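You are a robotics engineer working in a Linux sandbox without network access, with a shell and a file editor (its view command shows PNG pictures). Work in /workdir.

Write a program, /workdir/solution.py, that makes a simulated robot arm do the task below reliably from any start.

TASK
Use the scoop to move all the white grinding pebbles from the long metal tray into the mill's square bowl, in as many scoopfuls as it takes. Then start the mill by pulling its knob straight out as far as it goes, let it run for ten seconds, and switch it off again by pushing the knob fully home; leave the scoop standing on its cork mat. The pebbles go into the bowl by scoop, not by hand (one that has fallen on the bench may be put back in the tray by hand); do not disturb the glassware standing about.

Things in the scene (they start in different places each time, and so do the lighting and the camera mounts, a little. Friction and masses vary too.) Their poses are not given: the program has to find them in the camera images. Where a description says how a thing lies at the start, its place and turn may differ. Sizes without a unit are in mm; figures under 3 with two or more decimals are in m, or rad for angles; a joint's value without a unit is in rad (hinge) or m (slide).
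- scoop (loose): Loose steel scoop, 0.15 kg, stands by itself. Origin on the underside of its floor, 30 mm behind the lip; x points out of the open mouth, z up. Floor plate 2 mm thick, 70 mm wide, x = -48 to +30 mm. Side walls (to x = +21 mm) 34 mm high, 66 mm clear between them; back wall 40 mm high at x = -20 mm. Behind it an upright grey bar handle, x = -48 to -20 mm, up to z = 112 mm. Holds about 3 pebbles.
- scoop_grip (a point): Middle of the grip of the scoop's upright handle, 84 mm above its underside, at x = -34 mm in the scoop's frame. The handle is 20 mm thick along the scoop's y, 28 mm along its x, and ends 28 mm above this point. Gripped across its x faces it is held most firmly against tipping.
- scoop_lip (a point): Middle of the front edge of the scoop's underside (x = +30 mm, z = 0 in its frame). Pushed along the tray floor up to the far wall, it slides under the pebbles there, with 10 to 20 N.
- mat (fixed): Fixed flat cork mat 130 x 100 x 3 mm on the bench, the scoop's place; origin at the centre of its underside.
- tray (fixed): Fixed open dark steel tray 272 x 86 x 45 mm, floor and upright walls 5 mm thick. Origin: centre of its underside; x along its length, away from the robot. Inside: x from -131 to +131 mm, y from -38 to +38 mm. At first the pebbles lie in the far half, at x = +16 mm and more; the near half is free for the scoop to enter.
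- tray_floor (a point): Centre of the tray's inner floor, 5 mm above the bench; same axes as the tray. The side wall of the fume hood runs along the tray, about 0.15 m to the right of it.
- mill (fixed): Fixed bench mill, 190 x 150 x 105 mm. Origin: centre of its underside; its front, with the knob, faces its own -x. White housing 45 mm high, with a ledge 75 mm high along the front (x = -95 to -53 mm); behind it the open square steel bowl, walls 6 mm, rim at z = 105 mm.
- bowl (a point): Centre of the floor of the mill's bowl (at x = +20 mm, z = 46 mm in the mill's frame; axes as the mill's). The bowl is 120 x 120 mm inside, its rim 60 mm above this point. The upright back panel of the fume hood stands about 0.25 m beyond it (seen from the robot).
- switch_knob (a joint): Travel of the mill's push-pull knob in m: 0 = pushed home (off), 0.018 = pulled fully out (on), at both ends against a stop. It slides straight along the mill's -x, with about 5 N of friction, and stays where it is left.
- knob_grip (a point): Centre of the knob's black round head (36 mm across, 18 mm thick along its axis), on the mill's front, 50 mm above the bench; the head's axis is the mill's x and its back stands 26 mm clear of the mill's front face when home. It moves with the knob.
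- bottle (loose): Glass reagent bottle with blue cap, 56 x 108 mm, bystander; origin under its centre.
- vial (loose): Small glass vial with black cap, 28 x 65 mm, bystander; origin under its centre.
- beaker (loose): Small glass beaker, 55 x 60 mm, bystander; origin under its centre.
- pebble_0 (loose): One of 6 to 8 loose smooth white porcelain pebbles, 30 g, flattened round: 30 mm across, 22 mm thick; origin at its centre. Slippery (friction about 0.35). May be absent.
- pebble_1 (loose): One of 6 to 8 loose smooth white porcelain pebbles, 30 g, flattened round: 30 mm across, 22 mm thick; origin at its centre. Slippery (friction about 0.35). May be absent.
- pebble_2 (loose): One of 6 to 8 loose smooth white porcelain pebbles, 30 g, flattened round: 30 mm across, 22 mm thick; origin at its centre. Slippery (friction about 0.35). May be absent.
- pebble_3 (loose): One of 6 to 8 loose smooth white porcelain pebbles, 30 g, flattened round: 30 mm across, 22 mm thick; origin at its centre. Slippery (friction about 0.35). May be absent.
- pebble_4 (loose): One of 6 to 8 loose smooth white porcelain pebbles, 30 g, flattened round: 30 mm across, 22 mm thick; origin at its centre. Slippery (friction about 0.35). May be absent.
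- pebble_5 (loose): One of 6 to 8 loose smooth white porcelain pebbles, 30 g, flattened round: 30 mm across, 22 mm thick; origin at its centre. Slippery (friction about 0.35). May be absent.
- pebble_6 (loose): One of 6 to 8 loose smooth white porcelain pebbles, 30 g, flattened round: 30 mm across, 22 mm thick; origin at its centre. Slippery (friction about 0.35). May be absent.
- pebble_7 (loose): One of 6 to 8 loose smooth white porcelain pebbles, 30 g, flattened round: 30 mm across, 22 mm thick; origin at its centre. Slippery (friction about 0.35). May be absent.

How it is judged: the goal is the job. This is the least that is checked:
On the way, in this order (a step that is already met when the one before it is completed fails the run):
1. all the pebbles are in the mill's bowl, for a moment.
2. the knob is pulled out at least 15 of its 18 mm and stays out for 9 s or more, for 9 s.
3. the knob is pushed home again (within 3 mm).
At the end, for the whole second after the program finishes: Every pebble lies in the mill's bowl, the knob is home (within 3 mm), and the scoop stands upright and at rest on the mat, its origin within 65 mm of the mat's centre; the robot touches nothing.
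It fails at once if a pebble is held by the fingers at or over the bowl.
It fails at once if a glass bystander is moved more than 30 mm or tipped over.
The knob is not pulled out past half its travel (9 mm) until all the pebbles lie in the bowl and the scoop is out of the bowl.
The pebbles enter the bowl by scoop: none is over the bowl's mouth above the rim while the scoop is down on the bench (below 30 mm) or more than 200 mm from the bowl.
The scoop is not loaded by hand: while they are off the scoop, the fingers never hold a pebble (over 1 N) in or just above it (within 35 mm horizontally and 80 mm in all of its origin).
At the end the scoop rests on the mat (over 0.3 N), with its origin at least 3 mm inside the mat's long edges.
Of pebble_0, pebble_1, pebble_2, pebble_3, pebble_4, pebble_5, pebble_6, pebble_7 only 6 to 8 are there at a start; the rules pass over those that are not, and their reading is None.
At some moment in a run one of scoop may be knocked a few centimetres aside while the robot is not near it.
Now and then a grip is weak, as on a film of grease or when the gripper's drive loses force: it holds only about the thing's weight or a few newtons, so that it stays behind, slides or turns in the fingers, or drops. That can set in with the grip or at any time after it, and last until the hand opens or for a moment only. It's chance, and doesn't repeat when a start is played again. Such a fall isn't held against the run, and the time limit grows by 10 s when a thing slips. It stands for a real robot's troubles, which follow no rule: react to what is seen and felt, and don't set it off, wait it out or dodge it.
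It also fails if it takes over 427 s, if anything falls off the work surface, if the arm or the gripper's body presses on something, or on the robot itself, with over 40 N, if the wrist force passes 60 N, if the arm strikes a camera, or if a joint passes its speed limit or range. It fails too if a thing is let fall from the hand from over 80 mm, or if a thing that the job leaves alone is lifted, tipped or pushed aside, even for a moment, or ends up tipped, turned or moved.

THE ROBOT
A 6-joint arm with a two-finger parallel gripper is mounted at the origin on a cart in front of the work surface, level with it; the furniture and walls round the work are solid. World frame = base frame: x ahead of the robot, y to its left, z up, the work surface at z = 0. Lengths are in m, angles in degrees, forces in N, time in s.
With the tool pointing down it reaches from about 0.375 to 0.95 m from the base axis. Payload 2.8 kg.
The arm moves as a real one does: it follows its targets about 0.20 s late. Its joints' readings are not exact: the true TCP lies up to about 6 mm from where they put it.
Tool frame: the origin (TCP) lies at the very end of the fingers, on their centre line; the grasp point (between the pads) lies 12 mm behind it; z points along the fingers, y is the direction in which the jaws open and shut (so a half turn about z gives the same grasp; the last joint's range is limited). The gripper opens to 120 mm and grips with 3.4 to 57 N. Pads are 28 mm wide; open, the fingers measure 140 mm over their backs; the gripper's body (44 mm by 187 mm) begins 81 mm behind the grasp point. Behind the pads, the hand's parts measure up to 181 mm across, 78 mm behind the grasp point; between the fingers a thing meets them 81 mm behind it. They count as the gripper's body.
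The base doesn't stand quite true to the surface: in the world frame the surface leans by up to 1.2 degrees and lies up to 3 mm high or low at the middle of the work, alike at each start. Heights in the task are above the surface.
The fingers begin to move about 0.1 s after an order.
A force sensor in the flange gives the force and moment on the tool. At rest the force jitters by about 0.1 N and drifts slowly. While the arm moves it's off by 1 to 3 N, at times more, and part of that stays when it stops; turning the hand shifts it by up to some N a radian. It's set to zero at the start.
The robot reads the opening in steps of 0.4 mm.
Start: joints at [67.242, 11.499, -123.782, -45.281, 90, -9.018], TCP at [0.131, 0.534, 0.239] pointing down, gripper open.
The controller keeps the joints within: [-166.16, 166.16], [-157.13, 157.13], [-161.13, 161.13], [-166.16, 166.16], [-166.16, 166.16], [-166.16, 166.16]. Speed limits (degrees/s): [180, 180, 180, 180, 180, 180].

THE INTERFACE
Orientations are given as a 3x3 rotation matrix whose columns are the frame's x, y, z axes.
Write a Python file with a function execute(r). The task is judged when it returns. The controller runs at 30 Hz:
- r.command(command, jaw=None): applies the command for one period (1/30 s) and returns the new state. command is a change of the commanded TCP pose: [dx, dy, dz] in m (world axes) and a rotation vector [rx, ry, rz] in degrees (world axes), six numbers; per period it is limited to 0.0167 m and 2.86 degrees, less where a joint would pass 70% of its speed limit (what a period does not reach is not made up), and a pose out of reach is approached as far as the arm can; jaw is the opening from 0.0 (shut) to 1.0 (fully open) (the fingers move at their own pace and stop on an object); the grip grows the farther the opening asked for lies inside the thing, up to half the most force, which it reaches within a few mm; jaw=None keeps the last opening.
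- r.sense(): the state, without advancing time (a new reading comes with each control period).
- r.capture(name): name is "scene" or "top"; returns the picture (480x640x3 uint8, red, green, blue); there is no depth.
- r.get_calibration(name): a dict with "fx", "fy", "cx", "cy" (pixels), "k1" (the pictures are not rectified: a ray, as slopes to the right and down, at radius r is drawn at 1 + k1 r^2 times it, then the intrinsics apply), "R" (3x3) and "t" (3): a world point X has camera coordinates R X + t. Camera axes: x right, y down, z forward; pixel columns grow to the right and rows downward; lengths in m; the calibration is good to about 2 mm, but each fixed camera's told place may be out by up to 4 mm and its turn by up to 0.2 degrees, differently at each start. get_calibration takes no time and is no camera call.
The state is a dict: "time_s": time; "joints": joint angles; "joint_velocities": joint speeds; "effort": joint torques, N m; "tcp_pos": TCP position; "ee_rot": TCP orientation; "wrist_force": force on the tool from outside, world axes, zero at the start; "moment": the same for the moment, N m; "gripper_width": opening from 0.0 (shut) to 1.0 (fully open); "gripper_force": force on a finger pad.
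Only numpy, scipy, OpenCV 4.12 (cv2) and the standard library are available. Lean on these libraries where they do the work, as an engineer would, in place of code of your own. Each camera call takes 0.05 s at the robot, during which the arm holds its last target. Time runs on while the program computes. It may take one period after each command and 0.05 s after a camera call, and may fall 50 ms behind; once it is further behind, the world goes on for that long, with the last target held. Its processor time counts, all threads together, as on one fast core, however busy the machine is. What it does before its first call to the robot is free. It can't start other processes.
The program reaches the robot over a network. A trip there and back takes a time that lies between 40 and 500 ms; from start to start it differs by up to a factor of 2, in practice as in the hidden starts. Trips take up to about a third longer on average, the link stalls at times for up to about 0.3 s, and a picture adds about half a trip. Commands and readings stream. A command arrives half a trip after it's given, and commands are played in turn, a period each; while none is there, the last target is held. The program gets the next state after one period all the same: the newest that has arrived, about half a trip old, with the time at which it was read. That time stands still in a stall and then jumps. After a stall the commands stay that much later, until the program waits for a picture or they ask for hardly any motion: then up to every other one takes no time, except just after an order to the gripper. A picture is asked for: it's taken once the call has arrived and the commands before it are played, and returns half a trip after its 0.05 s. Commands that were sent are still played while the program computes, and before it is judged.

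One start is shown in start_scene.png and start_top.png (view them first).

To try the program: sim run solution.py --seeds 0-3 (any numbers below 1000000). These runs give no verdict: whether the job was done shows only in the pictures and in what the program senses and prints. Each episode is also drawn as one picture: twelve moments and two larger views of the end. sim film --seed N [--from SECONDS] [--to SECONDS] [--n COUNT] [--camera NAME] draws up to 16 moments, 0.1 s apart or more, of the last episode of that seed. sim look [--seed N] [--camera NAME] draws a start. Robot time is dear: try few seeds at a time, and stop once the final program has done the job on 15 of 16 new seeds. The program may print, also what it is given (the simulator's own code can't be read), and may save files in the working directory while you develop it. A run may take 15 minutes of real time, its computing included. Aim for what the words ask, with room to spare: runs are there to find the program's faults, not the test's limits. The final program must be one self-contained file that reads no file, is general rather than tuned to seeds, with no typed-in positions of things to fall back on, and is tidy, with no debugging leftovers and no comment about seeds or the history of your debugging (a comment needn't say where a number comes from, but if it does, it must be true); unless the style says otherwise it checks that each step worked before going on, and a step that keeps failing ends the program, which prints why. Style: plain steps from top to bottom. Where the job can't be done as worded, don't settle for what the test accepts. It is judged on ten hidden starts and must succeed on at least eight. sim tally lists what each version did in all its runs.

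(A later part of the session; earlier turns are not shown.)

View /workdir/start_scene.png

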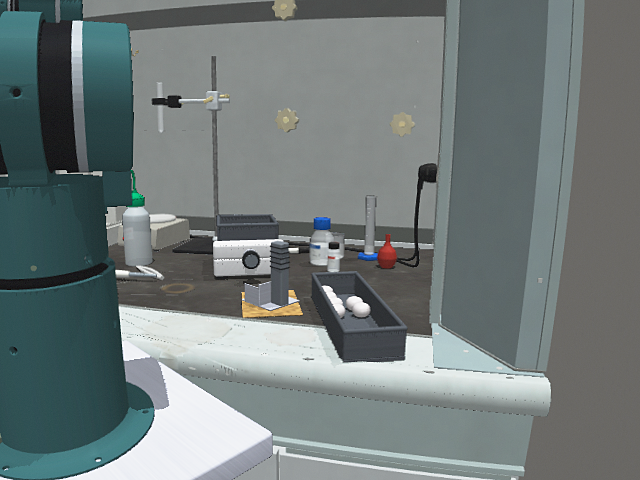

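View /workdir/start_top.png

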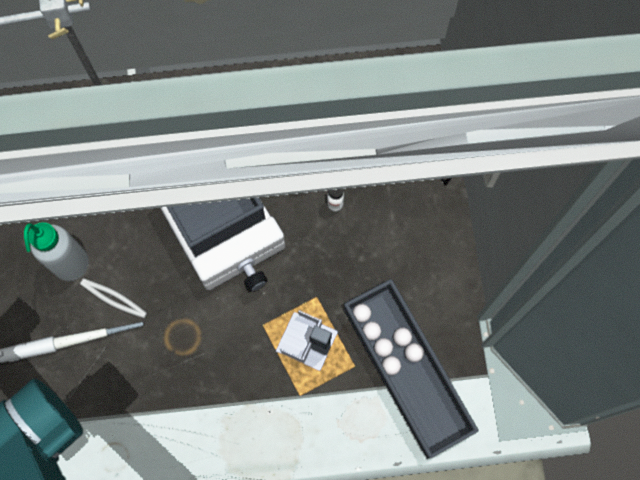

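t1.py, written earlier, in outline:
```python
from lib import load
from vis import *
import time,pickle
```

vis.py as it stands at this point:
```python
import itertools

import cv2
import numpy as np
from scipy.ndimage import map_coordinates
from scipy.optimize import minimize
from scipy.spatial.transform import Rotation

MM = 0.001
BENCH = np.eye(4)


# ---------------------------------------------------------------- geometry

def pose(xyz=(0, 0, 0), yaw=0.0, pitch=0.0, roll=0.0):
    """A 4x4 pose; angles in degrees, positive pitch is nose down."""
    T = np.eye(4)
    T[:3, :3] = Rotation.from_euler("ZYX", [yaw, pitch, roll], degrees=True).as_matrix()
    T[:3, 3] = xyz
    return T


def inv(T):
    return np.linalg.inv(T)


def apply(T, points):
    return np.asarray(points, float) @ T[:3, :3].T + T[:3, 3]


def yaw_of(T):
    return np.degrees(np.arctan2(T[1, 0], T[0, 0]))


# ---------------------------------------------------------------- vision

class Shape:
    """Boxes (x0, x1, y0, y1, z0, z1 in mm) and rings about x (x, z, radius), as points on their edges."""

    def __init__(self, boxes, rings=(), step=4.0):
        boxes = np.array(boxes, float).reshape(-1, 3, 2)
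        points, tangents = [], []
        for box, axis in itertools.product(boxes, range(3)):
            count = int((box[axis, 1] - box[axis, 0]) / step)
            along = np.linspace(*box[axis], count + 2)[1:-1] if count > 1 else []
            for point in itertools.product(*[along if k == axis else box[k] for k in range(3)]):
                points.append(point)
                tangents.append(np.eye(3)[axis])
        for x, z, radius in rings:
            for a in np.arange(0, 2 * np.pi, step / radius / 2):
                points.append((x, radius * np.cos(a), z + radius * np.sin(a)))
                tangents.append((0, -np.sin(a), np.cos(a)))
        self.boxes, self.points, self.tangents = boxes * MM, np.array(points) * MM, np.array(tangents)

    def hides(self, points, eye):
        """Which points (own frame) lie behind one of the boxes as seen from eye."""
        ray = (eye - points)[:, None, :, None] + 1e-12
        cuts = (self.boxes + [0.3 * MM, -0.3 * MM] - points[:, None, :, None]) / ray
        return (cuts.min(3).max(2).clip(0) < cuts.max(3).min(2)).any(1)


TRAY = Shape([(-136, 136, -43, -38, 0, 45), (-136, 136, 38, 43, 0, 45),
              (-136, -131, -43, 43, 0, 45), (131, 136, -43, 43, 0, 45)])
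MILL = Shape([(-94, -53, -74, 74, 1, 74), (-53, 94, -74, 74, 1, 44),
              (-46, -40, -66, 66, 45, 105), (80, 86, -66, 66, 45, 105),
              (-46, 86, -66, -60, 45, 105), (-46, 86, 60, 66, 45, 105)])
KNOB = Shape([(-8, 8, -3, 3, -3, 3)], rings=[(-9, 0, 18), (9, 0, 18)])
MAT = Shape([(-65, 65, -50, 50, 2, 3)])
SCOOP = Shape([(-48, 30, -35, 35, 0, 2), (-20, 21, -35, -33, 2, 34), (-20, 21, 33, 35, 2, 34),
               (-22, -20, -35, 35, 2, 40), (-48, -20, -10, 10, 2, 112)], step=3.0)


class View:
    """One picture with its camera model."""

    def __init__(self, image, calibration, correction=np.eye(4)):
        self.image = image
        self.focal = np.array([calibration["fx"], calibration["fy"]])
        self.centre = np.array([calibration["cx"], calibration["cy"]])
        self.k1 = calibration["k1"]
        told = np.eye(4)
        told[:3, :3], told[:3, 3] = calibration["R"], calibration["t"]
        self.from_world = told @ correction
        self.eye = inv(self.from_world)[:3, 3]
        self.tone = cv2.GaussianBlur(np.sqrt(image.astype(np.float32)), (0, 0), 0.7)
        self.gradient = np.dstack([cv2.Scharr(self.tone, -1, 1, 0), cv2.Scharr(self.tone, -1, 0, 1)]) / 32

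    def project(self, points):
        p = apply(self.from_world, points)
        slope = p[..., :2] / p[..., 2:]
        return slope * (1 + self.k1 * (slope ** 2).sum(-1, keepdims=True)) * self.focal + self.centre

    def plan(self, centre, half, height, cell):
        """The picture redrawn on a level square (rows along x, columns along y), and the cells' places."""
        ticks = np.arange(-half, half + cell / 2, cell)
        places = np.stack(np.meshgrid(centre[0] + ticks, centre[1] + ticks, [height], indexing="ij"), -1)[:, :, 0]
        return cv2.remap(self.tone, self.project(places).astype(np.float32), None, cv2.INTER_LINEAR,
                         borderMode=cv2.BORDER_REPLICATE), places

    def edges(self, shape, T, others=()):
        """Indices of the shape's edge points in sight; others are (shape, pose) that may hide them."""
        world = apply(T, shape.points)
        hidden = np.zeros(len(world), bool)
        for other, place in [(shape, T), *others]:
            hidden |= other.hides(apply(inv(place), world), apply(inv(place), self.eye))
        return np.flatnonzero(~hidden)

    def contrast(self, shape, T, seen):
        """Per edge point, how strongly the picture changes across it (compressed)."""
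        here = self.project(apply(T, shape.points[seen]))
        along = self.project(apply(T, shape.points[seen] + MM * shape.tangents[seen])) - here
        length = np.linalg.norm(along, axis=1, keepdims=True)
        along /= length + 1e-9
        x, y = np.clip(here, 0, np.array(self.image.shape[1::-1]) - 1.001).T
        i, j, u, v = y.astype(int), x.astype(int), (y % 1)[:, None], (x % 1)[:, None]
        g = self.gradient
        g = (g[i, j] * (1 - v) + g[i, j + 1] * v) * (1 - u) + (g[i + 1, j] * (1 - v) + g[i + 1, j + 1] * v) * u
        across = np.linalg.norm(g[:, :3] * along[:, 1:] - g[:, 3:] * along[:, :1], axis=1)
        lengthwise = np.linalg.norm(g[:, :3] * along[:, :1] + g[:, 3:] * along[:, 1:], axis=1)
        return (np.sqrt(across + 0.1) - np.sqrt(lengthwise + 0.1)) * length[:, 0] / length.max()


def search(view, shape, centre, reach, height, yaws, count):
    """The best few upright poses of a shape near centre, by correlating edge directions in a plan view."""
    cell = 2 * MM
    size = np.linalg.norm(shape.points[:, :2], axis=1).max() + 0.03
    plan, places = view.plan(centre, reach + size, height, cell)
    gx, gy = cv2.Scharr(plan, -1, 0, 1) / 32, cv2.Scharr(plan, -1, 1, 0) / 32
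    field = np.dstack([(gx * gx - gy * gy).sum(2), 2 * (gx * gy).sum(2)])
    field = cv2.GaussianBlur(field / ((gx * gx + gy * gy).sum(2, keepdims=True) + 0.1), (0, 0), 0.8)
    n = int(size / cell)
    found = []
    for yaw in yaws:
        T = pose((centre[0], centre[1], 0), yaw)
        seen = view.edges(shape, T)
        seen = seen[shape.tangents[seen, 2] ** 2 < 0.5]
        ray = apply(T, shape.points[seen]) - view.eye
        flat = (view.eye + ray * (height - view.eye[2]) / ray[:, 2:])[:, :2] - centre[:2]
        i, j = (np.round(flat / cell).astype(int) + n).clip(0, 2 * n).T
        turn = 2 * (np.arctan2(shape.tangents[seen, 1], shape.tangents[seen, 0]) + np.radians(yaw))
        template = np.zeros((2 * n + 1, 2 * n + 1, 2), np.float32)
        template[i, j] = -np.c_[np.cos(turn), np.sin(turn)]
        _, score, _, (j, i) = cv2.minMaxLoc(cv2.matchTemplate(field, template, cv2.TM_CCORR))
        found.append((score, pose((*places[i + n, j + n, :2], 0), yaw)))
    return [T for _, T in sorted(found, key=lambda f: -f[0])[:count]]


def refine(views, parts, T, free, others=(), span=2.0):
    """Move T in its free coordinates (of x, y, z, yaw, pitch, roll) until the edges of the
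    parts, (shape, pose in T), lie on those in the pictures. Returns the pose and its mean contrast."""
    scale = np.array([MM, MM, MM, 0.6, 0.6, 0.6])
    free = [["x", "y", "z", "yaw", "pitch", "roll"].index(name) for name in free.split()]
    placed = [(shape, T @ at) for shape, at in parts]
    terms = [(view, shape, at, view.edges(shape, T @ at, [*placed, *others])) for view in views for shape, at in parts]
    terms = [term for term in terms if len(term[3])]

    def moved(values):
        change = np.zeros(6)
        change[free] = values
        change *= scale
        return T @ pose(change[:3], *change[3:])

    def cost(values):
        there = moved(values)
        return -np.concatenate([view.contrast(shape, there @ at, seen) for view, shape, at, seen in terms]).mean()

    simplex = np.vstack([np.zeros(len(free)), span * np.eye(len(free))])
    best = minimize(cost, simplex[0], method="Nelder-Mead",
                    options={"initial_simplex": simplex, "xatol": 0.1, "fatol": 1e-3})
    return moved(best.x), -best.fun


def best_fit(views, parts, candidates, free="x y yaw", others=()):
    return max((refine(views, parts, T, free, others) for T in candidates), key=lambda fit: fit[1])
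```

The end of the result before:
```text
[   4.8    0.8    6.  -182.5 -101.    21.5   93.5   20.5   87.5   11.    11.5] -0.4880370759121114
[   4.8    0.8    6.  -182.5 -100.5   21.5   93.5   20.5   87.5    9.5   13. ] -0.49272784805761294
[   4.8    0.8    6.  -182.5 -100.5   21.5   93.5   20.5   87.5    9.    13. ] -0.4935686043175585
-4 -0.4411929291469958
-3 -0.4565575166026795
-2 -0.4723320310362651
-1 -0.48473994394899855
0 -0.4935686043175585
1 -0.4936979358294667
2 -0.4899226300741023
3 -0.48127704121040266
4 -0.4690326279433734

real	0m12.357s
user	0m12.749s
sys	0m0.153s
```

```bash
cd /workdir; cat > mot.py <<'E'

HAND = Shape([(-22, 22, -93.5, 93.5, -182, -100), (-20.5, 20.5, -87.5, 87.5, -182.5, -182)])
FINGER = Shape([(-14, 14, -5, 5, -24, 0), (-9, 9, -5, 7, -88, -24)], step=3.0)
HERE = np.eye(4)
PERIOD = 1 / 30
DOWN = pose(yaw=-90, roll=180)


class Arm:
    def __init__(self, robot):
        self.robot = robot
        self.state = robot.sense()
        self.offset = np.eye(4)
        self.target = self.pose
        self.jaw = 0.12

    @property
    def pose(self):
        T = np.eye(4)
        T[:3, :3], T[:3, 3] = self.state["ee_rot"], self.state["tcp_pos"]
        return self.offset @ T

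    @property
    def force(self):
        return np.array(self.state["wrist_force"])

    def step(self, T):
        turn = Rotation.from_matrix(T[:3, :3] @ self.target[:3, :3].T).as_rotvec(degrees=True)
        self.state = self.robot.command([*(T[:3, 3] - self.target[:3, 3]), *turn], self.jaw / 0.12)
        self.target = T
        LOG.append((TAG[0],T,self.pose,self.state))

    def wait(self, seconds):
        for _ in range(round(seconds / PERIOD)):
            self.step(self.target)

    def move(self, goal, tool=HERE, speed=0.15, spin=45):
        start = self.target @ tool
        shift = goal[:3, 3] - start[:3, 3]
        turn = Rotation.from_matrix(goal[:3, :3] @ start[:3, :3].T).as_rotvec()
        seconds = max(np.linalg.norm(shift) / speed, np.degrees(np.linalg.norm(turn)) / spin, 0.3)
        for u in np.linspace(0, 1, round(seconds / PERIOD) + 1)[1:]:
            s = (1 - np.cos(np.pi * u)) / 2
            T = np.eye(4)
            T[:3, :3] = Rotation.from_rotvec(s * turn).as_matrix() @ start[:3, :3]
            T[:3, 3] = start[:3, 3] + s * shift
            self.step(T @ inv(tool))

    def mean_force(self,t=.3):
        f=[]
        for _ in range(round(t/PERIOD)):
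            self.step(self.target); f.append(self.force)
        return np.mean(f,0)

    def probe(self, d, dist, speed, limit, zero):
        d=np.asarray(d,float)
        for _ in range(round(dist/speed/PERIOD)):
            self.step(pose(d*speed*PERIOD)@self.target)
            if np.linalg.norm(self.force-zero)>limit: return True
        return False
LOG=[];TAG=['']
def hand_parts(w):
    return [(HAND,HERE),(FINGER,pose((0,w/2+.005,0))),(FINGER,pose((0,-w/2-.005,0),180))]
E
cat > e1.py <<'E'
import pickle
def execute(r):
    PICS=[]
    try: run(r,PICS)
    finally: pickle.dump((LOG,PICS),open('d/e1.pkl','wb'))
def run(r,PICS):
    np.set_printoptions(precision=4,suppress=True)
    corr={'top':HERE,'scene':HERE}
    def look(n):
        im=r.capture(n);PICS.append((n,im,r.get_calibration(n),corr[n],a.pose,TAG[0]))
        return View(im,r.get_calibration(n),corr[n])
    a=Arm(r)
    top,sc=look('top'),look('scene')
    c=np.array([.52,.15])
    tray,_=best_fit([top],[(TRAY,HERE)],search(top,TRAY,c,.25,.045,np.arange(-10,110,2.),4))
    mill,_=best_fit([top],[(MILL,HERE),(KNOB,pose((-.13,0,.05)))],search(top,MILL,c,.25,.08,np.arange(-10,110,3.),4))
    mat,_=best_fit([top],[(MAT,HERE)],search(top,MAT,c,.25,.003,np.arange(-40,140,3.),4))
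    scoop,_=best_fit([top],[(SCOOP,HERE)],[pose((0,0,.003))@T for T in search(top,SCOOP,mat[:3,3],.07,.003,np.arange(0,360,5.),8)])
    parts=[(s,inv(tray)@T) for s,T in ((TRAY,tray),(MILL,mill),(MAT,mat),(SCOOP,scoop))]
    T,_=best_fit([sc],parts,[tray@pose((0,y*MM,z*MM)) for y in (-6,0,6) for z in (-3,3)],'y z')
    corr['scene']=T@inv(tray);print('corr',corr['scene'][:3,3],r.sense()['time_s'])
    grip=pose((-.034,0,.056))@DOWN
    print(grip)
    a.move(pose((0,0,.16))@scoop@grip,speed=.25);a.wait(1.2);a.target=a.pose
    a.move(pose((0,0,.08))@scoop@grip);a.wait(1)
    vs=[look('top'),look('scene')]
    T,c=best_fit(vs,hand_parts(.12),[pose((0,0,z))@a.pose for z in (-.005,0,.005)],'x y z')
    d=pose(T[:3,3]-a.pose[:3,3]);print('offset',d[:3,3],c)
    T2,c=refine(vs,hand_parts(.12),T,'x y z yaw pitch roll');print('rot',Rotation.from_matrix(T2[:3,:3]@T[:3,:3].T).as_rotvec(degrees=True))
    a.offset=d;a.target=d@a.target
    a.jaw=.06
    a.move(pose((0,0,.08))@scoop@grip)
    TAG[0]='grip'
    a.move(scoop@grip,speed=.08);a.wait(.8);a.jaw=0;a.wait(1.5)
    print('grip',a.state['gripper_width']*120,a.state['gripper_force'],a.force)
    tool=inv(grip)
    a.move(pose((0,0,.07))@scoop,tool)
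    lip=pose((.03,0,0))
    def held():
        v=look('scene');H=a.pose
        T,c=refine([v],[(SCOOP,HERE)],H@tool,'y z roll',[(s,H@t) for s,t in hand_parts(.028)]+[(TRAY,tray)])
        E=inv(H@tool)@T;print('held',E[:3,3]*1000,np.degrees(E[2,1]),c);return inv(H)@T
    a.wait(1);held()
    a.move(tray@pose((-.02,0,.06),pitch=2),tool@lip);a.wait(1);tool=held()
    for k in range(4):
        TAG[0]=f'down{k}'
        a.move(tray@pose((-.02,0,.06),pitch=2),tool@lip);a.wait(.5);z=a.mean_force()
        a.move(tray@pose((-.02,0,.014),pitch=2),tool@lip,speed=.04);a.wait(.8);print('in',a.mean_force()-z);z=a.mean_force()
        a.probe([0,0,-1],.016,.004,4,z);a.wait(1);print('floor',apply(inv(tray),(a.pose@tool@lip)[:3,3]),apply(inv(tray),(a.target@tool@lip)[:3,3]),a.mean_force()-z)
        for i in range(60):
            a.step(pose((0,0,np.clip((a.force-z)[2]-2,-3,3)*2e-5))@a.target)
        held()
        TAG[0]=f'push{k}'
        x=apply(inv(tray),(a.target@tool@lip)[:3,3])[0]
        a.probe(tray[:3,0],.131-x,.02,16,z);a.wait(1)
        print('pushed',apply(inv(tray),(a.pose@tool@lip)[:3,3]),(a.mean_force()-z)@tray[:3,:3]);held()
        TAG[0]=f'lift{k}'
        L=inv(tray)@a.target@tool@lip
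        a.move(tray@pose(L[:3,3]+[-.003,0,.024],pitch=-15),tool@lip,spin=15)
        a.move(tray@pose(L[:3,3]+[-.01,0,.145],pitch=-15),tool@lip,speed=.08);a.wait(.6);look('top');held()
        TAG[0]=f'pour{k}'
        a.move(mill@pose((.045,0,.15),pitch=-15),tool@lip,speed=.1)
        a.move(mill@pose((.045,0,.115),pitch=0),tool@lip,spin=20)
        a.move(mill@pose((.025,0,.09),pitch=35),tool@lip,spin=20);a.wait(1);look('top');look('scene')
        a.move(mill@pose((.03,0,.13),pitch=2),tool@lip)
        a.move(tray@pose((-.02,0,.13),pitch=2),tool@lip)
E
cat vis.py mot.py e1.py > x1.py; time sim run x1.py --seeds 0 --film
```

```text
seed 0: stopped at 20.40 s: the force at the wrist passed 60 N (20.4 s, 2.61 s of it while the program computed)
  peaks (forces smoothed over 0.04 s; joint_speed as a share of its limit): {'wrist_N': 60.32, 'joint_speed': 0.32}
  printed:
    corr [ 0.0003 -0.0002  0.0014] 3.1667
    [[ 0.    -1.    -0.    -0.034]
     [-1.    -0.    -0.     0.   ]
     [ 0.     0.    -1.     0.056]
     [ 0.     0.     0.     1.   ]]
    offset [ 0.0009 -0.0025  0.0043] 0.3175758803869457
    rot [-0.0484 -0.1363  0.0131]
    grip 28.03131245836109 28.400920150161255 [ 2.5836 -7.5655 -0.34  ]
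    held [ 0.     -1.0064  3.436 ] 3.223750872741693 0.35110251555964594
    held [ 0.     -0.4375  1.7274] 0.6997796332909708 0.31657850738044374
seed 0 drawn, picture: /workdir/pics/film_16_0.png
1 run

real	0m23.151s
user	0m0.027s
sys	0m0.000s
```

```bash
cd /workdir; cat > show.py <<'E'
import sys,pickle
exec(open('vis.py').read());exec(open('mot.py').read())
np.set_printoptions(precision=1,suppress=True,linewidth=170)
LOG,PICS=pickle.load(open('d/e1.pkl','rb'))
t0,t1,n=float(sys.argv[1]),float(sys.argv[2]),int(sys.argv[3])
for tag,T,P,s in LOG[::n]:
    if t0<=s['time_s']<=t1: print(tag,round(s['time_s'],2),T[:3,3]*1000,(P-T)[:3,3]*1000,s['wrist_force'],s['moment']*100,round(s['gripper_width']*120,1),round(s['gripper_force'],1),s['joints'][[2]])
E
python3 show.py 9 21 6
```

View /workdir/pics/film_16_0.png

```text
 9.97 [401.1 130.2 142.3] [ 0.2 -0.6  1.1] [ 2.1 -8.2  0.4] [-27.1  -6.3  -8.7] 120.0 0.0 [-148.6]
 10.13 [400.5 132.1 139. ] [ 0.9 -2.5  4.4] [ 2.5 -8.3  0.7] [-27.   -7.2  -8. ] 120.0 0.0 [-148.6]
grip 10.35 [400.5 132.1 131.4] [ 1.1 -2.5 11.5] [ 2.3 -8.3  0.9] [-27.7  -7.5  -7.7] 95.7 0.0 [-148.7]
grip 10.56 [400.5 132.1 111.4] [ 0.7 -2.5 28.2] [ 2.1 -7.7  0.9] [-28.3  -7.7  -8.1] 60.9 0.0 [-148.8]
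grip 10.75 [400.5 132.1  86.6] [ 1.  -1.  47.9] [ 1.6 -8.1  1.3] [-26.1  -5.5  -8.4] 60.2 0.0 [-148.9]
grip 10.97 [400.5 132.1  66.6] [ 0.9 -0.5 50.2] [ 2.9 -7.5  0.8] [-26.6 -10.1  -8.9] 60.2 0.0 [-149.3]
grip 11.17 [400.5 132.1  59. ] [ 1.1 -0.5 34.6] [ 1.4 -7.6  0.1] [-27.5  -6.9  -7.4] 60.2 0.0 [-149.4]
grip 11.34 [400.5 132.1  59. ] [-0.3 -0.6 15.5] [ 1.7 -6.9  0.1] [-23.4  -6.3  -7.2] 60.2 0.0 [-149.4]
grip 11.56 [400.5 132.1  59. ] [-2.8 -1.   1.1] [ 2.1 -7.6  0.6] [-25.5  -7.4  -7.1] 60.2 0.0 [-149.3]
grip 11.76 [400.5 132.1  59. ] [-1.2 -0.3  0.1] [ 2.2 -8.2  1. ] [-26.9  -8.8  -8. ] 60.2 0.0 [-149.2]
grip 11.96 [400.5 132.1  59. ] [-0.3 -0.   0.2] [ 3.1 -7.7  0. ] [-25.6  -8.3  -7.8] 60.2 0.0 [-149.1]
grip 12.17 [400.5 132.1  59. ] [-0.1  0.   0.1] [ 2.6 -7.9 -0. ] [-27.   -7.9  -8.1] 60.2 0.0 [-149.1]
grip 12.36 [400.5 132.1  59. ] [-0. -0.  0.] [ 2.7 -7.8 -0.2] [-25.8  -7.1  -8.7] 57.9 0.0 [-149.1]
grip 12.56 [400.5 132.1  59. ] [-0.2 -0.1 -0.1] [ 2.4 -7.5  0.3] [-30.7  -9.4  -7.1] 28.0 28.4 [-149.1]
grip 12.75 [400.5 132.1  59. ] [-0.1 -0.  -0.1] [ 2.3 -7.5 -0.3] [-26.8  -4.1  -7.8] 28.0 28.4 [-149.1]
grip 12.96 [400.5 132.1  59. ] [-0.1 -0.  -0.1] [ 2.8 -7.5 -0.3] [-27.   -4.1  -7.9] 28.0 28.4 [-149.1]
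grip 13.14 [400.5 132.1  59. ] [-0.1 -0.  -0.1] [ 2.8 -7.5 -0.2] [-27.9  -5.2  -7.2] 28.0 28.4 [-149.1]
grip 13.37 [400.5 132.1  59. ] [-0.1 -0.  -0.1] [ 2.5 -7.4 -0.2] [-27.5  -5.3  -7.3] 28.0 28.4 [-149.1]
grip 13.55 [400.5 132.1  66.6] [-0.1 -0.  -7.7] [ 2.6 -7.5 -0.4] [-27.3  -5.1  -7.2] 28.0 28.4 [-149.1]
grip 13.75 [400.5 132.1 109.2] [ -0.1  -0.  -50.3] [ 2.3 -7.5 -0.3] [-27.2  -4.9  -7.4] 28.0 28.4 [-149.1]
grip 13.97 [400.5 132.1 129. ] [ -0.8  -0.3 -67.2] [ 0.9 -7.9 -2.2] [-32.    3.   -7.7] 28.0 28.4 [-149.1]
grip 14.14 [400.5 132.1 129. ] [  2.7   0.3 -38.3] [ 2.7 -6.9 -2.3] [-28.6  -6.   -7.5] 28.0 28.4 [-149.1]
grip 14.35 [400.5 132.1 129. ] [ 1.8  0.3 -6.5] [ 2.9 -7.4 -0.9] [-27.3  -6.7  -7.8] 28.0 28.4 [-149.2]
grip 14.57 [400.5 132.1 129. ] [-1.1 -0.1 -2.2] [ 2.1 -8.2 -1.4] [-29.3  -2.8  -7.4] 28.0 28.4 [-149.2]
grip 14.76 [400.5 132.1 129. ] [-0.4 -0.  -0.8] [ 2.4 -7.7 -2.1] [-28.8  -4.5  -8.9] 28.0 28.4 [-149.1]
grip 15.39 [400.7 131.7 129. ] [-0.2  0.4  0. ] [ 2.  -8.  -1.6] [-28.9  -2.9  -8.8] 28.0 28.4 [-149.1]
grip 15.61 [409.9 112.8 127.7] [-9.4 19.4  1.3] [ 1.8 -8.2 -1.7] [-29.7  -4.2  -9.2] 28.0 28.4 [-149.1]
grip 15.78 [429.9  72.6 125. ] [-29.5  59.6   4. ] [ 2.6 -7.8 -1.8] [-29.9  -3.9  -8.7] 28.0 28.4 [-149.1]
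grip 16.0 [453.9  25.9 121.7] [-46.2  95.2   8.5] [ 1.9 -6.8 -0.6] [-21.5   0.2  -7.9] 28.0 28.4 [-148.6]
grip 16.22 [473.2 -10.7 119.2] [-45.6  95.1   9.9] [ 2.4 -6.8 -1. ] [-19.7  -3.6  -6.7] 28.0 28.4 [-147.]
grip 16.4 [480.6 -24.4 118.2] [-32.8  70.2   8.3] [ 1.4 -7.1 -1. ] [-20.2  -5.8  -6.5] 28.0 28.4 [-144.7]
grip 16.61 [480.6 -24.4 118.2] [-12.2  30.6   5.5] [ 3.4 -6.7 -1.8] [-25.1 -10.9  -5.9] 28.0 28.4 [-141.7]
grip 16.81 [480.6 -24.4 118.2] [-0.9  8.5  3.9] [ 3.5 -6.2 -1.1] [-25.7 -13.6  -6.7] 28.0 28.4 [-139.9]
grip 17.02 [480.6 -24.4 118.2] [0.2 2.2 1.4] [ 3.2 -6.1 -0.9] [-21.1 -10.1  -5.9] 28.0 28.4 [-139.5]
grip 17.21 [480.6 -24.4 118.2] [0.1 0.8 0.4] [ 3.4 -5.8 -1.4] [-18.8 -11.   -5. ] 28.0 28.4 [-139.5]
grip 17.39 [480.6 -24.4 118.2] [0.  0.2 0.1] [ 3.6 -6.7 -1.2] [-21.4 -10.7  -4.9] 28.0 28.4 [-139.5]
down0 18.06 [479.8 -24.  116.9] [ 0.8 -0.4  1.3] [ 3.  -6.8 -2.1] [-21.5  -9.5  -5.4] 28.0 28.4 [-139.4]
down0 18.23 [479.6 -23.9 116.5] [ 1.  -0.5  1.7] [ 2.8 -7.  -1.7] [-21.5  -8.8  -5.3] 28.0 28.4 [-139.4]
down0 18.46 [479.6 -23.9 116.5] [ 2.7 -1.3  1.4] [ 4.  -6.4 -0.8] [-20.1 -16.7  -4.7] 28.0 28.4 [-139.4]
down0 18.65 [479.6 -23.9 116.5] [ 0.9 -1.2  0.2] [ 3.1 -5.7 -2. ] [-18.4  -7.7  -5.4] 28.0 28.4 [-139.9]
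down0 18.85 [479.6 -23.9 116.5] [ 0.4 -1.1  0.2] [ 3.3 -6.3 -1.6] [-19.8  -9.1  -5.3] 28.0 28.4 [-140.]
down0 19.07 [479.6 -23.9 115.6] [ 0.1 -1.   0.9] [ 3.9 -6.8 -1.6] [-21.7 -11.2  -7.2] 28.0 28.4 [-140.1]
down0 19.26 [479.6 -23.9 109. ] [ 0.1 -0.6  7.6] [ 3.7 -6.1 -1.5] [-17.8 -11.9  -6.8] 28.0 28.4 [-140.1]
down0 19.47 [479.6 -23.9  97.7] [ 0.3 -0.2 18.4] [ 3.3 -6.4 -1.1] [-19.2 -10.6  -6.6] 28.0 28.4 [-140.1]
down0 19.64 [479.6 -23.9  85.2] [ 0.3 -0.1 26.7] [ 3.1 -5.4 -0.3] [-16.9  -9.6  -4.9] 28.0 28.4 [-140.1]
down0 19.83 [479.6 -23.9  75.1] [ 0.1 -0.1 27.5] [ 3.1 -6.1 -1.4] [-17.7  -9.1  -6.1] 28.0 28.4 [-140.2]
down0 20.05 [479.6 -23.9  70.6] [ 8.1 -0.5 26.7] [-4.5 -2.8 37.8] [78.1 50.   8.2] 28.0 28.5 [-140.]
down0 20.25 [479.6 -23.9  70.5] [ 4.3  1.9 13.4] [-13.6   2.7  36.8] [179.4 273.1  19.6] 28.0 28.5 [-140.2]
```

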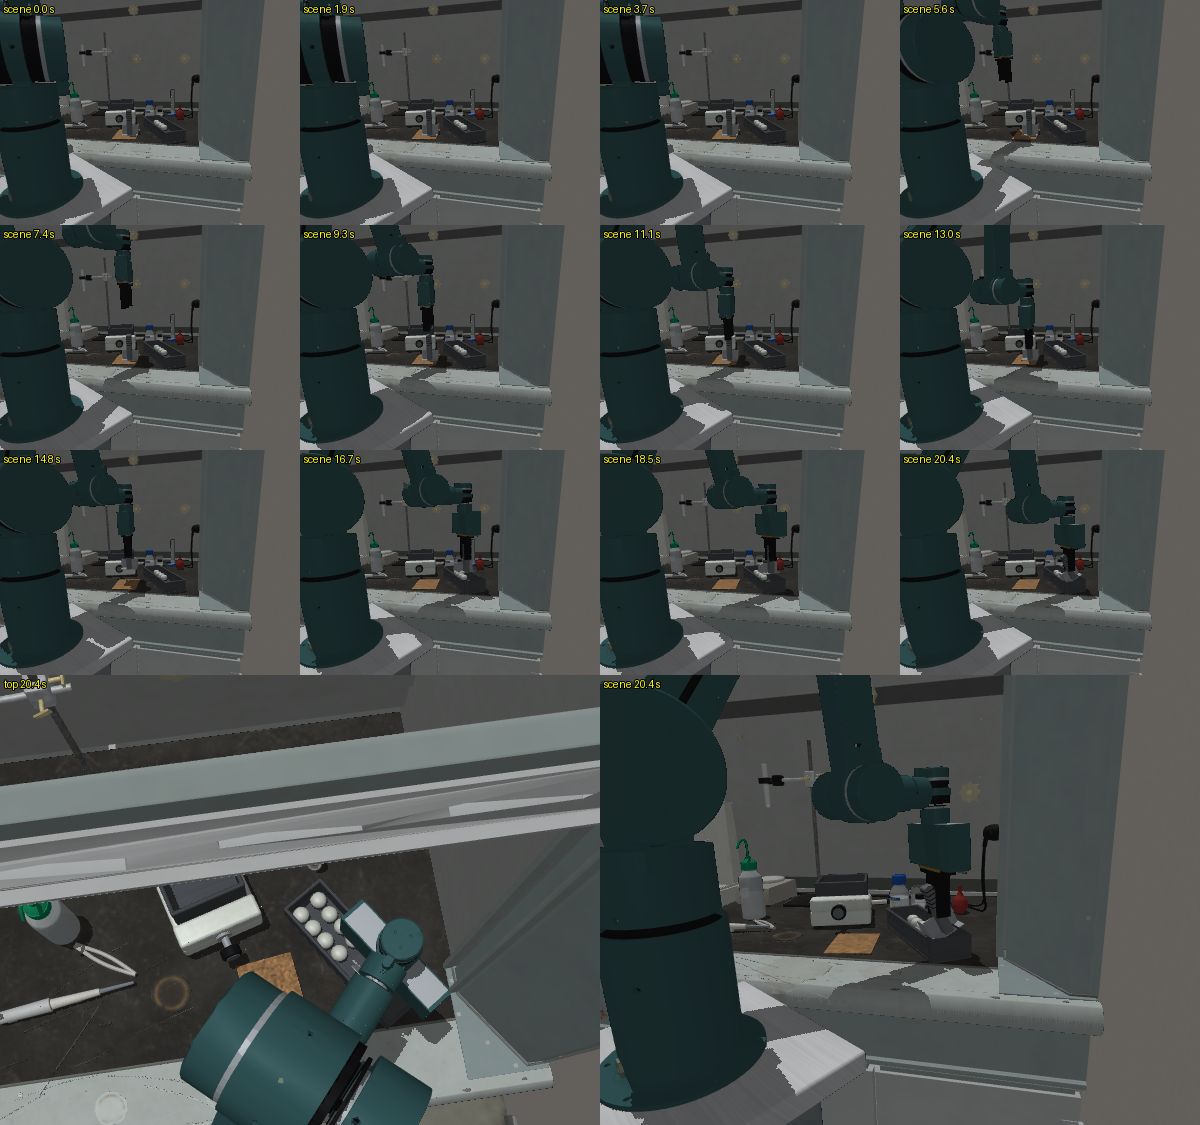

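```bash
cd /workdir; cat > t5.py <<'E'
from t1 import *
exec(open('mot.py').read())
LOG,PICS=pickle.load(open('d/e1.pkl','rb'))
tray=pickle.load(open('d/res.pkl','rb'))[0][0]
V=[View(*p[1:4]) for p in PICS]
H=PICS[2][4]
o=[]
T,c=best_fit(V[2:4],hand_parts(.12),[pose((x,y,z))@H for z in (0,.005) for x in (-.005,0,.005) for y in (-.005,0,.005)],'x y z');print(T[:3,3]-H[:3,3],c)
for v in V[2:4]:
    p=v.project(apply(T,[0,0,-.1])).astype(int)
    o.append(draw(v,[(s,T@t) for s,t in hand_parts(.12)],(p[0]-80,p[1]-90,160,180),5))
tool=inv(pose((-.034,0,.056))@DOWN)
o2=[]
for v,P in zip(V[4:6],PICS[4:6]):
    H=P[4];hp=[(s,H@t) for s,t in hand_parts(.028)]
    T,c=refine([v],[(SCOOP,HERE)],H@tool,'y z roll',hp+[(TRAY,tray)])
    p=v.project(T[:3,3]).astype(int)
    o2.append(draw(v,hp+[(SCOOP,T),(TRAY,tray)],(p[0]-50,p[1]-70,100,130),8))
cv2.imwrite('a.png',np.vstack([np.hstack(o),np.hstack(o2)])[...,::-1])
E
python3 t5.py
```

View /workdir/a.png

```text
[0.0051 0.0013 0.0038] 0.35905318088742444
```

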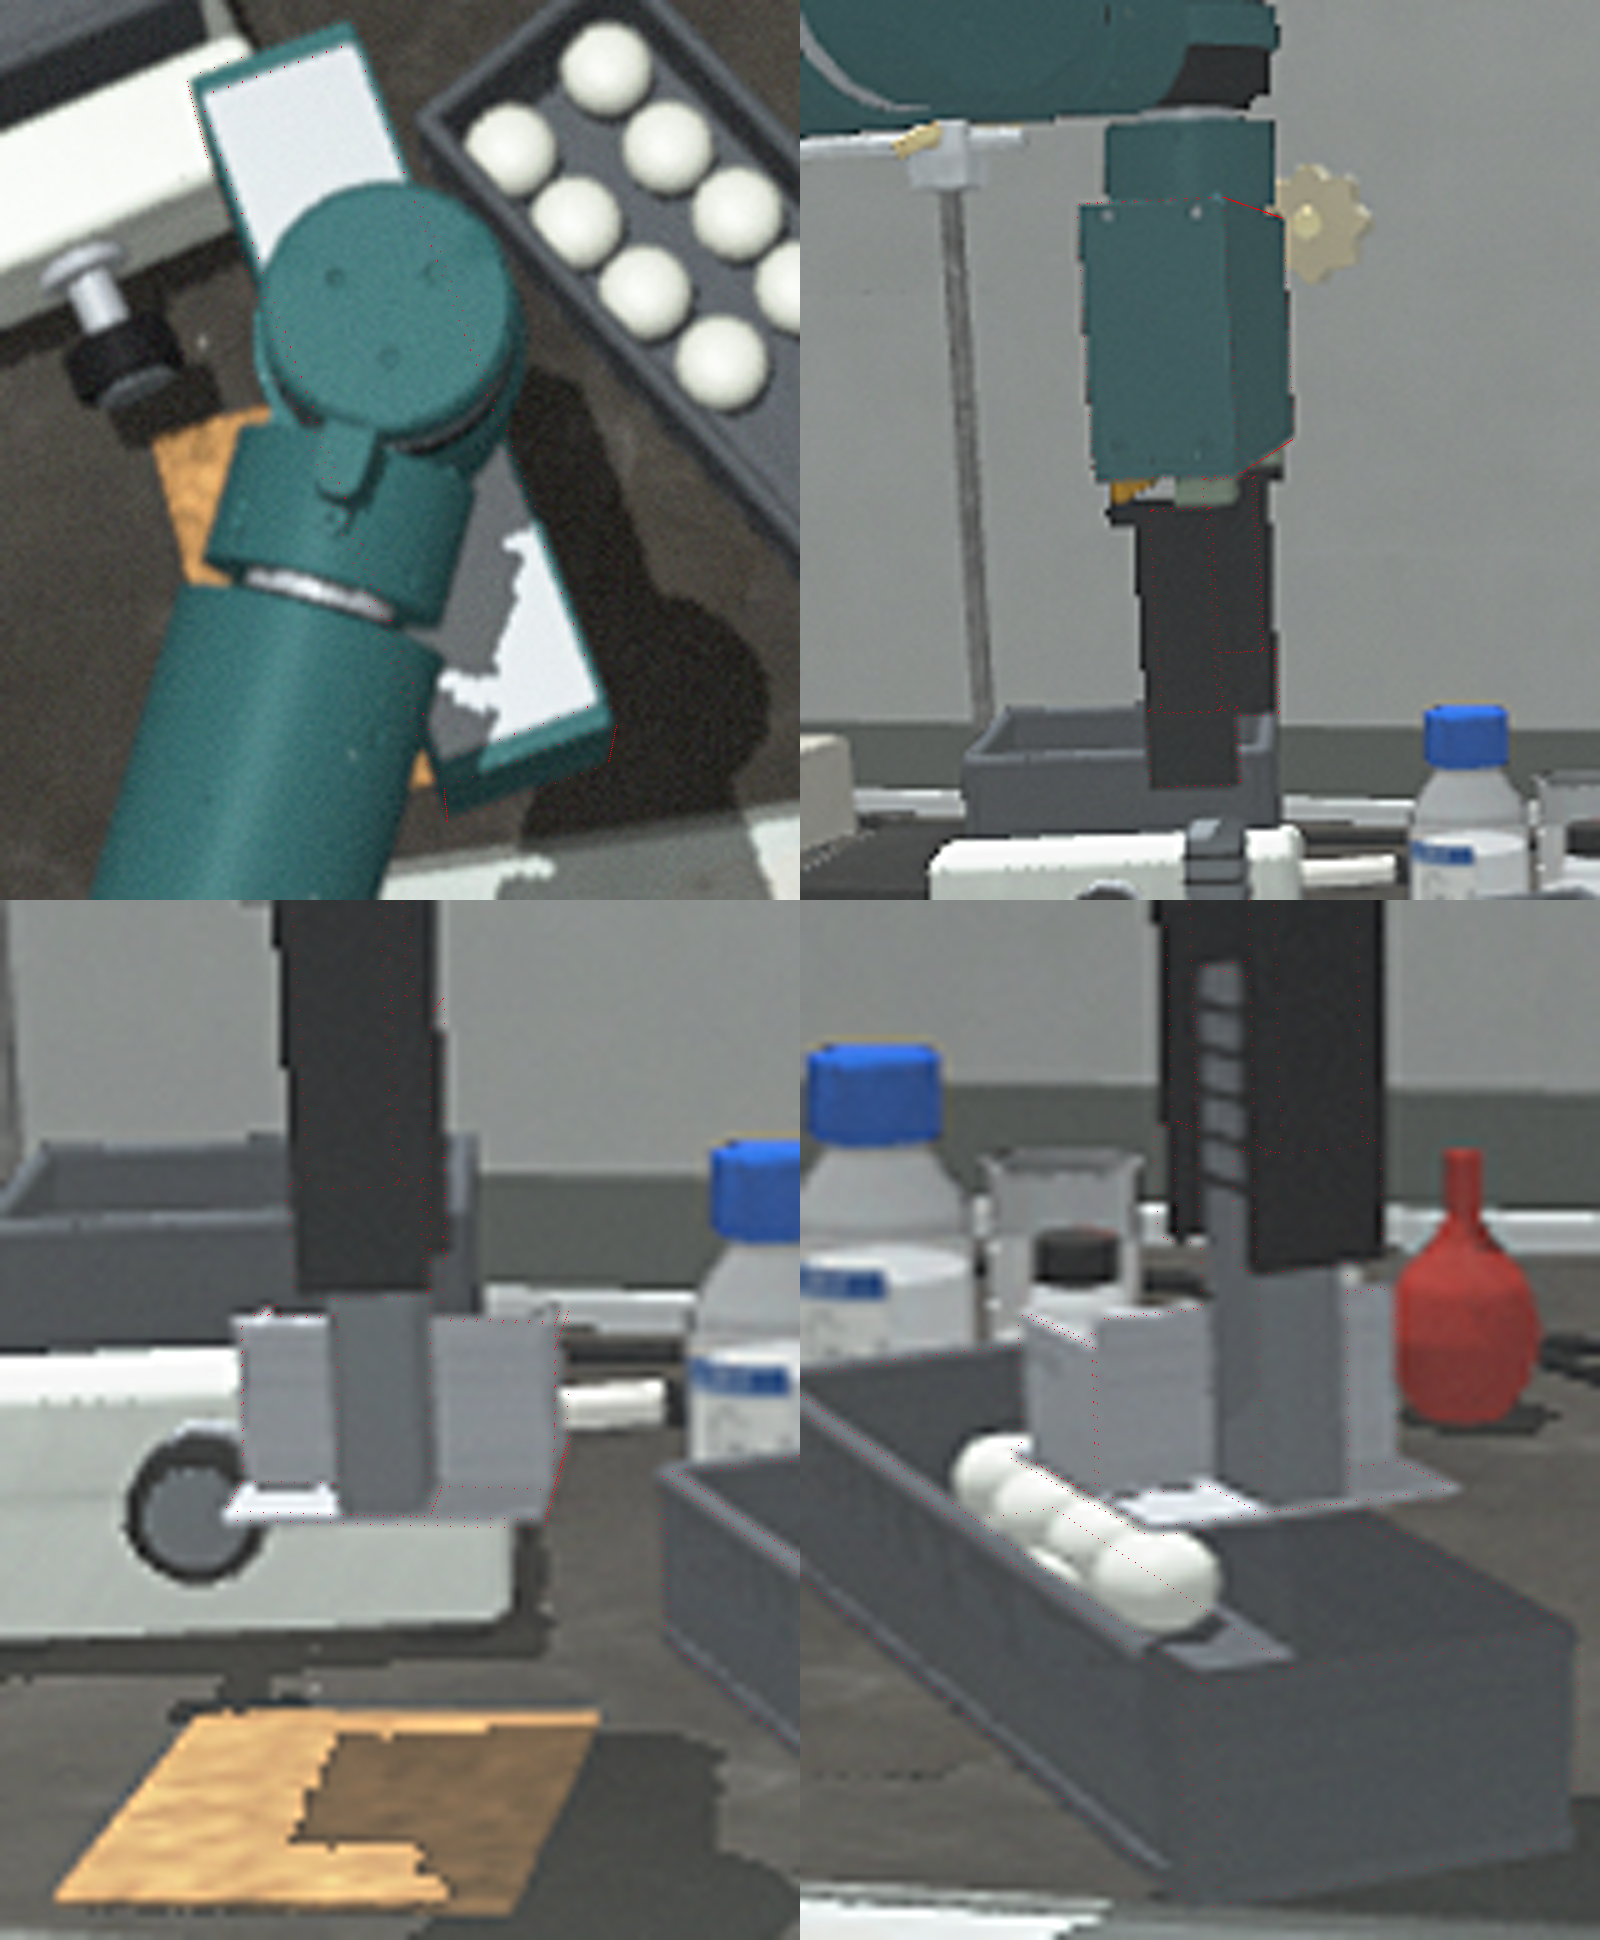

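```bash
cd /workdir; python3 - <<'E'
s=open('vis.py').read()
a=s.index('    def contrast(');b=s.index('def search(')
s=s[:a]+'''    def contrast(self, points, tangents):
        """Per edge point (rows of world points), how much more the picture changes across the edge than along it."""
        here = self.project(points)
        along = self.project(points + MM * tangents) - here
        length = np.linalg.norm(along, axis=-1)
        u, v = np.moveaxis(along / (length[..., None] + 1e-9), -1, 0)[..., None]
        gx, gy = (cv2.remap(g, here.astype(np.float32), None, cv2.INTER_LINEAR) for g in self.gradient)
        across, lengthwise = np.linalg.norm(gx * v - gy * u, axis=-1), np.linalg.norm(gx * u + gy * v, axis=-1)
        return (np.sqrt(across + 0.1) - np.sqrt(lengthwise + 0.1)) * length / length.max(-1, keepdims=True)


'''+s[b:s.index('def refine(')]+'''def fit(views, parts, guess, others=(), **reach):
    """Move guess until the edges of its parts, (shape, pose in it), lie on those in the pictures.

    reach names the free coordinates (x, y, z in mm; yaw, pitch, roll in degrees) and how far to
    look either way along each. Returns the pose and its mean edge contrast."""
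    free = [["x", "y", "z", "yaw", "pitch", "roll"].index(name) for name in reach]
    placed = [(shape, guess @ at) for shape, at in parts]
    outlines = []
    for view in views:
        seen = [(shape, at, view.edges(shape, guess @ at, [*placed, *others])) for shape, at in parts]
        outlines.append((view, np.vstack([apply(at, shape.points[k]) for shape, at, k in seen]),
                         np.vstack([shape.tangents[k] @ at[:3, :3].T for shape, at, k in seen])))

    def poses(values):
        change = np.zeros((len(values), 6))
        change[:, free] = values
        T = np.tile(np.eye(4), (len(values), 1, 1))
        T[:, :3, :3] = Rotation.from_euler("ZYX", change[:, 3:], degrees=True).as_matrix()
        T[:, :3, 3] = change[:, :3] * MM
        return guess @ T

    def scores(values, stride=1):
        T = poses(np.atleast_2d(values))
        turn, shift = T[:, :3, :3].transpose(0, 2, 1), T[:, None, :3, 3]
        return np.hstack([view.contrast(points[::stride] @ turn + shift, tangents[::stride] @ turn)
                          for view, points, tangents in outlines if len(points)]).mean(1)

    grid = np.array(list(itertools.product(*[np.linspace(-far, far, 2 * int(far / 2) + 1) if far >= 2 else [0.0]
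                                             for far in reach.values()])))
    coarse = np.concatenate([scores(rows, 3) for rows in np.array_split(grid, len(grid) // 200 + 1)])
    tries = [minimize(lambda values: -scores(values)[0], start, method="Nelder-Mead",
                      options={"initial_simplex": start + np.eye(len(free) + 1, len(free)), "xatol": 0.1, "fatol": 1e-3})
             for start in grid[np.argsort(-coarse)[:3]]]
    best = min(tries, key=lambda attempt: attempt.fun)
    return poses([best.x])[0], -best.fun


def best_fit(views, parts, guesses, others=(), **reach):
    return max((fit(views, parts, guess, others, **reach) for guess in guesses), key=lambda result: result[1])
'''
s=s.replace("self.gradient = np.dstack([cv2.Scharr(self.tone, -1, 1, 0), cv2.Scharr(self.tone, -1, 0, 1)]) / 32","self.gradient = cv2.Scharr(self.tone, -1, 1, 0) / 32, cv2.Scharr(self.tone, -1, 0, 1) / 32")
s=s.replace("from scipy.ndimage import map_coordinates\n","")
open('vis.py','w').write(s)
s=open('mot.py').read()
s=s.replace("[(-14, 14, -5, 5, -24, 0), (-9, 9, -5, 7, -88, -24)]","[(-13.5, 13.5, -5, 5, -88, 0)]")
open('mot.py','w').write(s)
s=open('e1.py').read()
s=s.replace("np.arange(-10,110,2.),4))","np.arange(-10,110,2.),4),x=0,y=0,yaw=0)").replace("3.),4))","3.),4),x=0,y=0,yaw=0)").replace("5.),8)])","5.),8)],x=0,y=0,yaw=0)")
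s=s.replace("best_fit([sc],parts,[tray@pose((0,y*MM,z*MM)) for y in (-6,0,6) for z in (-3,3)],'y z')","fit([sc],parts,tray,y=12,z=8)")
s=s.replace("best_fit(vs,hand_parts(.12),[pose((0,0,z))@a.pose for z in (-.005,0,.005)],'x y z')","fit(vs,hand_parts(.12),a.pose,x=12,y=12,z=10)")
s=s.replace("refine(vs,hand_parts(.12),T,'x y z yaw pitch roll')","fit(vs,hand_parts(.12),T,x=0,y=0,z=0,yaw=0,pitch=0,roll=0)")
s=s.replace("refine([v],[(SCOOP,HERE)],H@tool,'y z roll',[(s,H@t) for s,t in hand_parts(.028)]+[(TRAY,tray)])","fit([v],[(SCOOP,HERE)],H@tool,[(s,H@t) for s,t in hand_parts(.028)]+[(TRAY,tray)],y=6,z=6,roll=4)")
s=s.replace("""        a.move(tray@pose((-.02,0,.014),pitch=2),tool@lip,speed=.04)""","""        if a.probe([0,0,-1],.02,.008,4,z): print('rim');a.move(tray@pose((-.02,0,.06),pitch=2),tool@lip);return
        a.move(tray@pose((-.02,0,.014),pitch=2),tool@lip,speed=.02)""")
open('e1.py','w').write(s)
E
cat vis.py mot.py e1.py > x1.py; time sim run x1.py --seeds 0 --film
```

```text
seed 0: ran (163.72 s, 2.41 s of it while the program computed)
  peaks (forces smoothed over 0.04 s; joint_speed as a share of its limit): {'wrist_N': 52.66, 'joint_speed': 0.57}
  printed:
    corr [ 0.0002 -0.0001  0.0014] 2.8583
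    [[ 0.    -1.    -0.    -0.034]
     [-1.    -0.    -0.     0.   ]
     [ 0.     0.    -1.     0.056]
     [ 0.     0.     0.     1.   ]]
    offset [0.0052 0.0013 0.0038] 0.42881319877262675
    rot [ 0.1821 -0.2794 -0.2234]
    grip 28.03131245836109 28.418597763156868 [ 2.503  -7.2774 -0.0381]
    held [0.     0.3649 1.9939] 2.8379366682659204 0.39129770079131443
    held [ 0.     -0.642  -0.4979] 0.4279795590910006 0.3314062990250419
    in [-0.4521  0.4181  0.6157]
    floor [-0.019  -0.0026  0.0027] [-0.02    0.      0.0004] [-4.2635 -0.59   13.9465]
    held [-0.      1.3526  2.4663] 0.7593411163709202 0.4486516974277304
    pushed [ 0.089  -0.0046  0.0022] [-38.1955  10.1387  30.1942]
    held [0.     4.3889 2.9074] 2.4622044954174744 0.37928483393550544
    held [ 0.     -1.1025  2.2042] -0.6285888411495938 0.31675683123326115
    in [0.0176 0.4548 0.5829]
    floor [-0.019  -0.002   0.0033] [-0.02    0.      0.0016] [-2.1452 -1.2529 10.5756]
    held [0.     2.7396 3.4142] 1.3395143163041305 0.4804241967003156
    pushed [ 0.1287 -0.0003  0.0042] [-7.2095  0.6846 -0.1027]
    held [0.     1.8931 1.3735] 0.7098794057540907 0.4057853529696517
    held [0.     1.264  1.4974] 1.0929056608043424 0.24234658127713393
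    in [-0.0679 -0.1567  0.5802]
    floor [-0.0188 -0.0025  0.0031] [-0.02    0.      0.0009] [-1.512  -1.4511 11.5411]
    held [0.     2.3583 2.9365] 2.0583999935290076 0.49234150050275916
    pushed [ 0.1286 -0.0004  0.0035] [-6.0618  0.1118  1.2047]
    held [-0.      3.5406  2.8928] 2.055029581390568 0.4596033705471459
    held [0.     0.8665 1.8027] 1.615890551284198 0.23927190182312408
    in [ 0.2883  0.6625 -0.0928]
    floor [-0.0185 -0.0026  0.0032] [-0.02    0.      0.0008] [-2.7602 -0.765  12.7876]
    held [0.     2.3426 2.8328] 2.0347784519567744 0.4647018542481678
    pushed [ 0.1287 -0.0004  0.0034] [-6.3209  0.3685  1.364 ]
    held [0.     3.5545 2.5108] 2.0573179077518056 0.4708385533391956
    held [0.     0.9052 1.9516] 1.7759058593745591 0.23990954645257598
seed 0 drawn, picture: /workdir/pics/film_17_0.png
1 run

real	2m36.352s
user	0m0.031s
sys	0m0.000s
```

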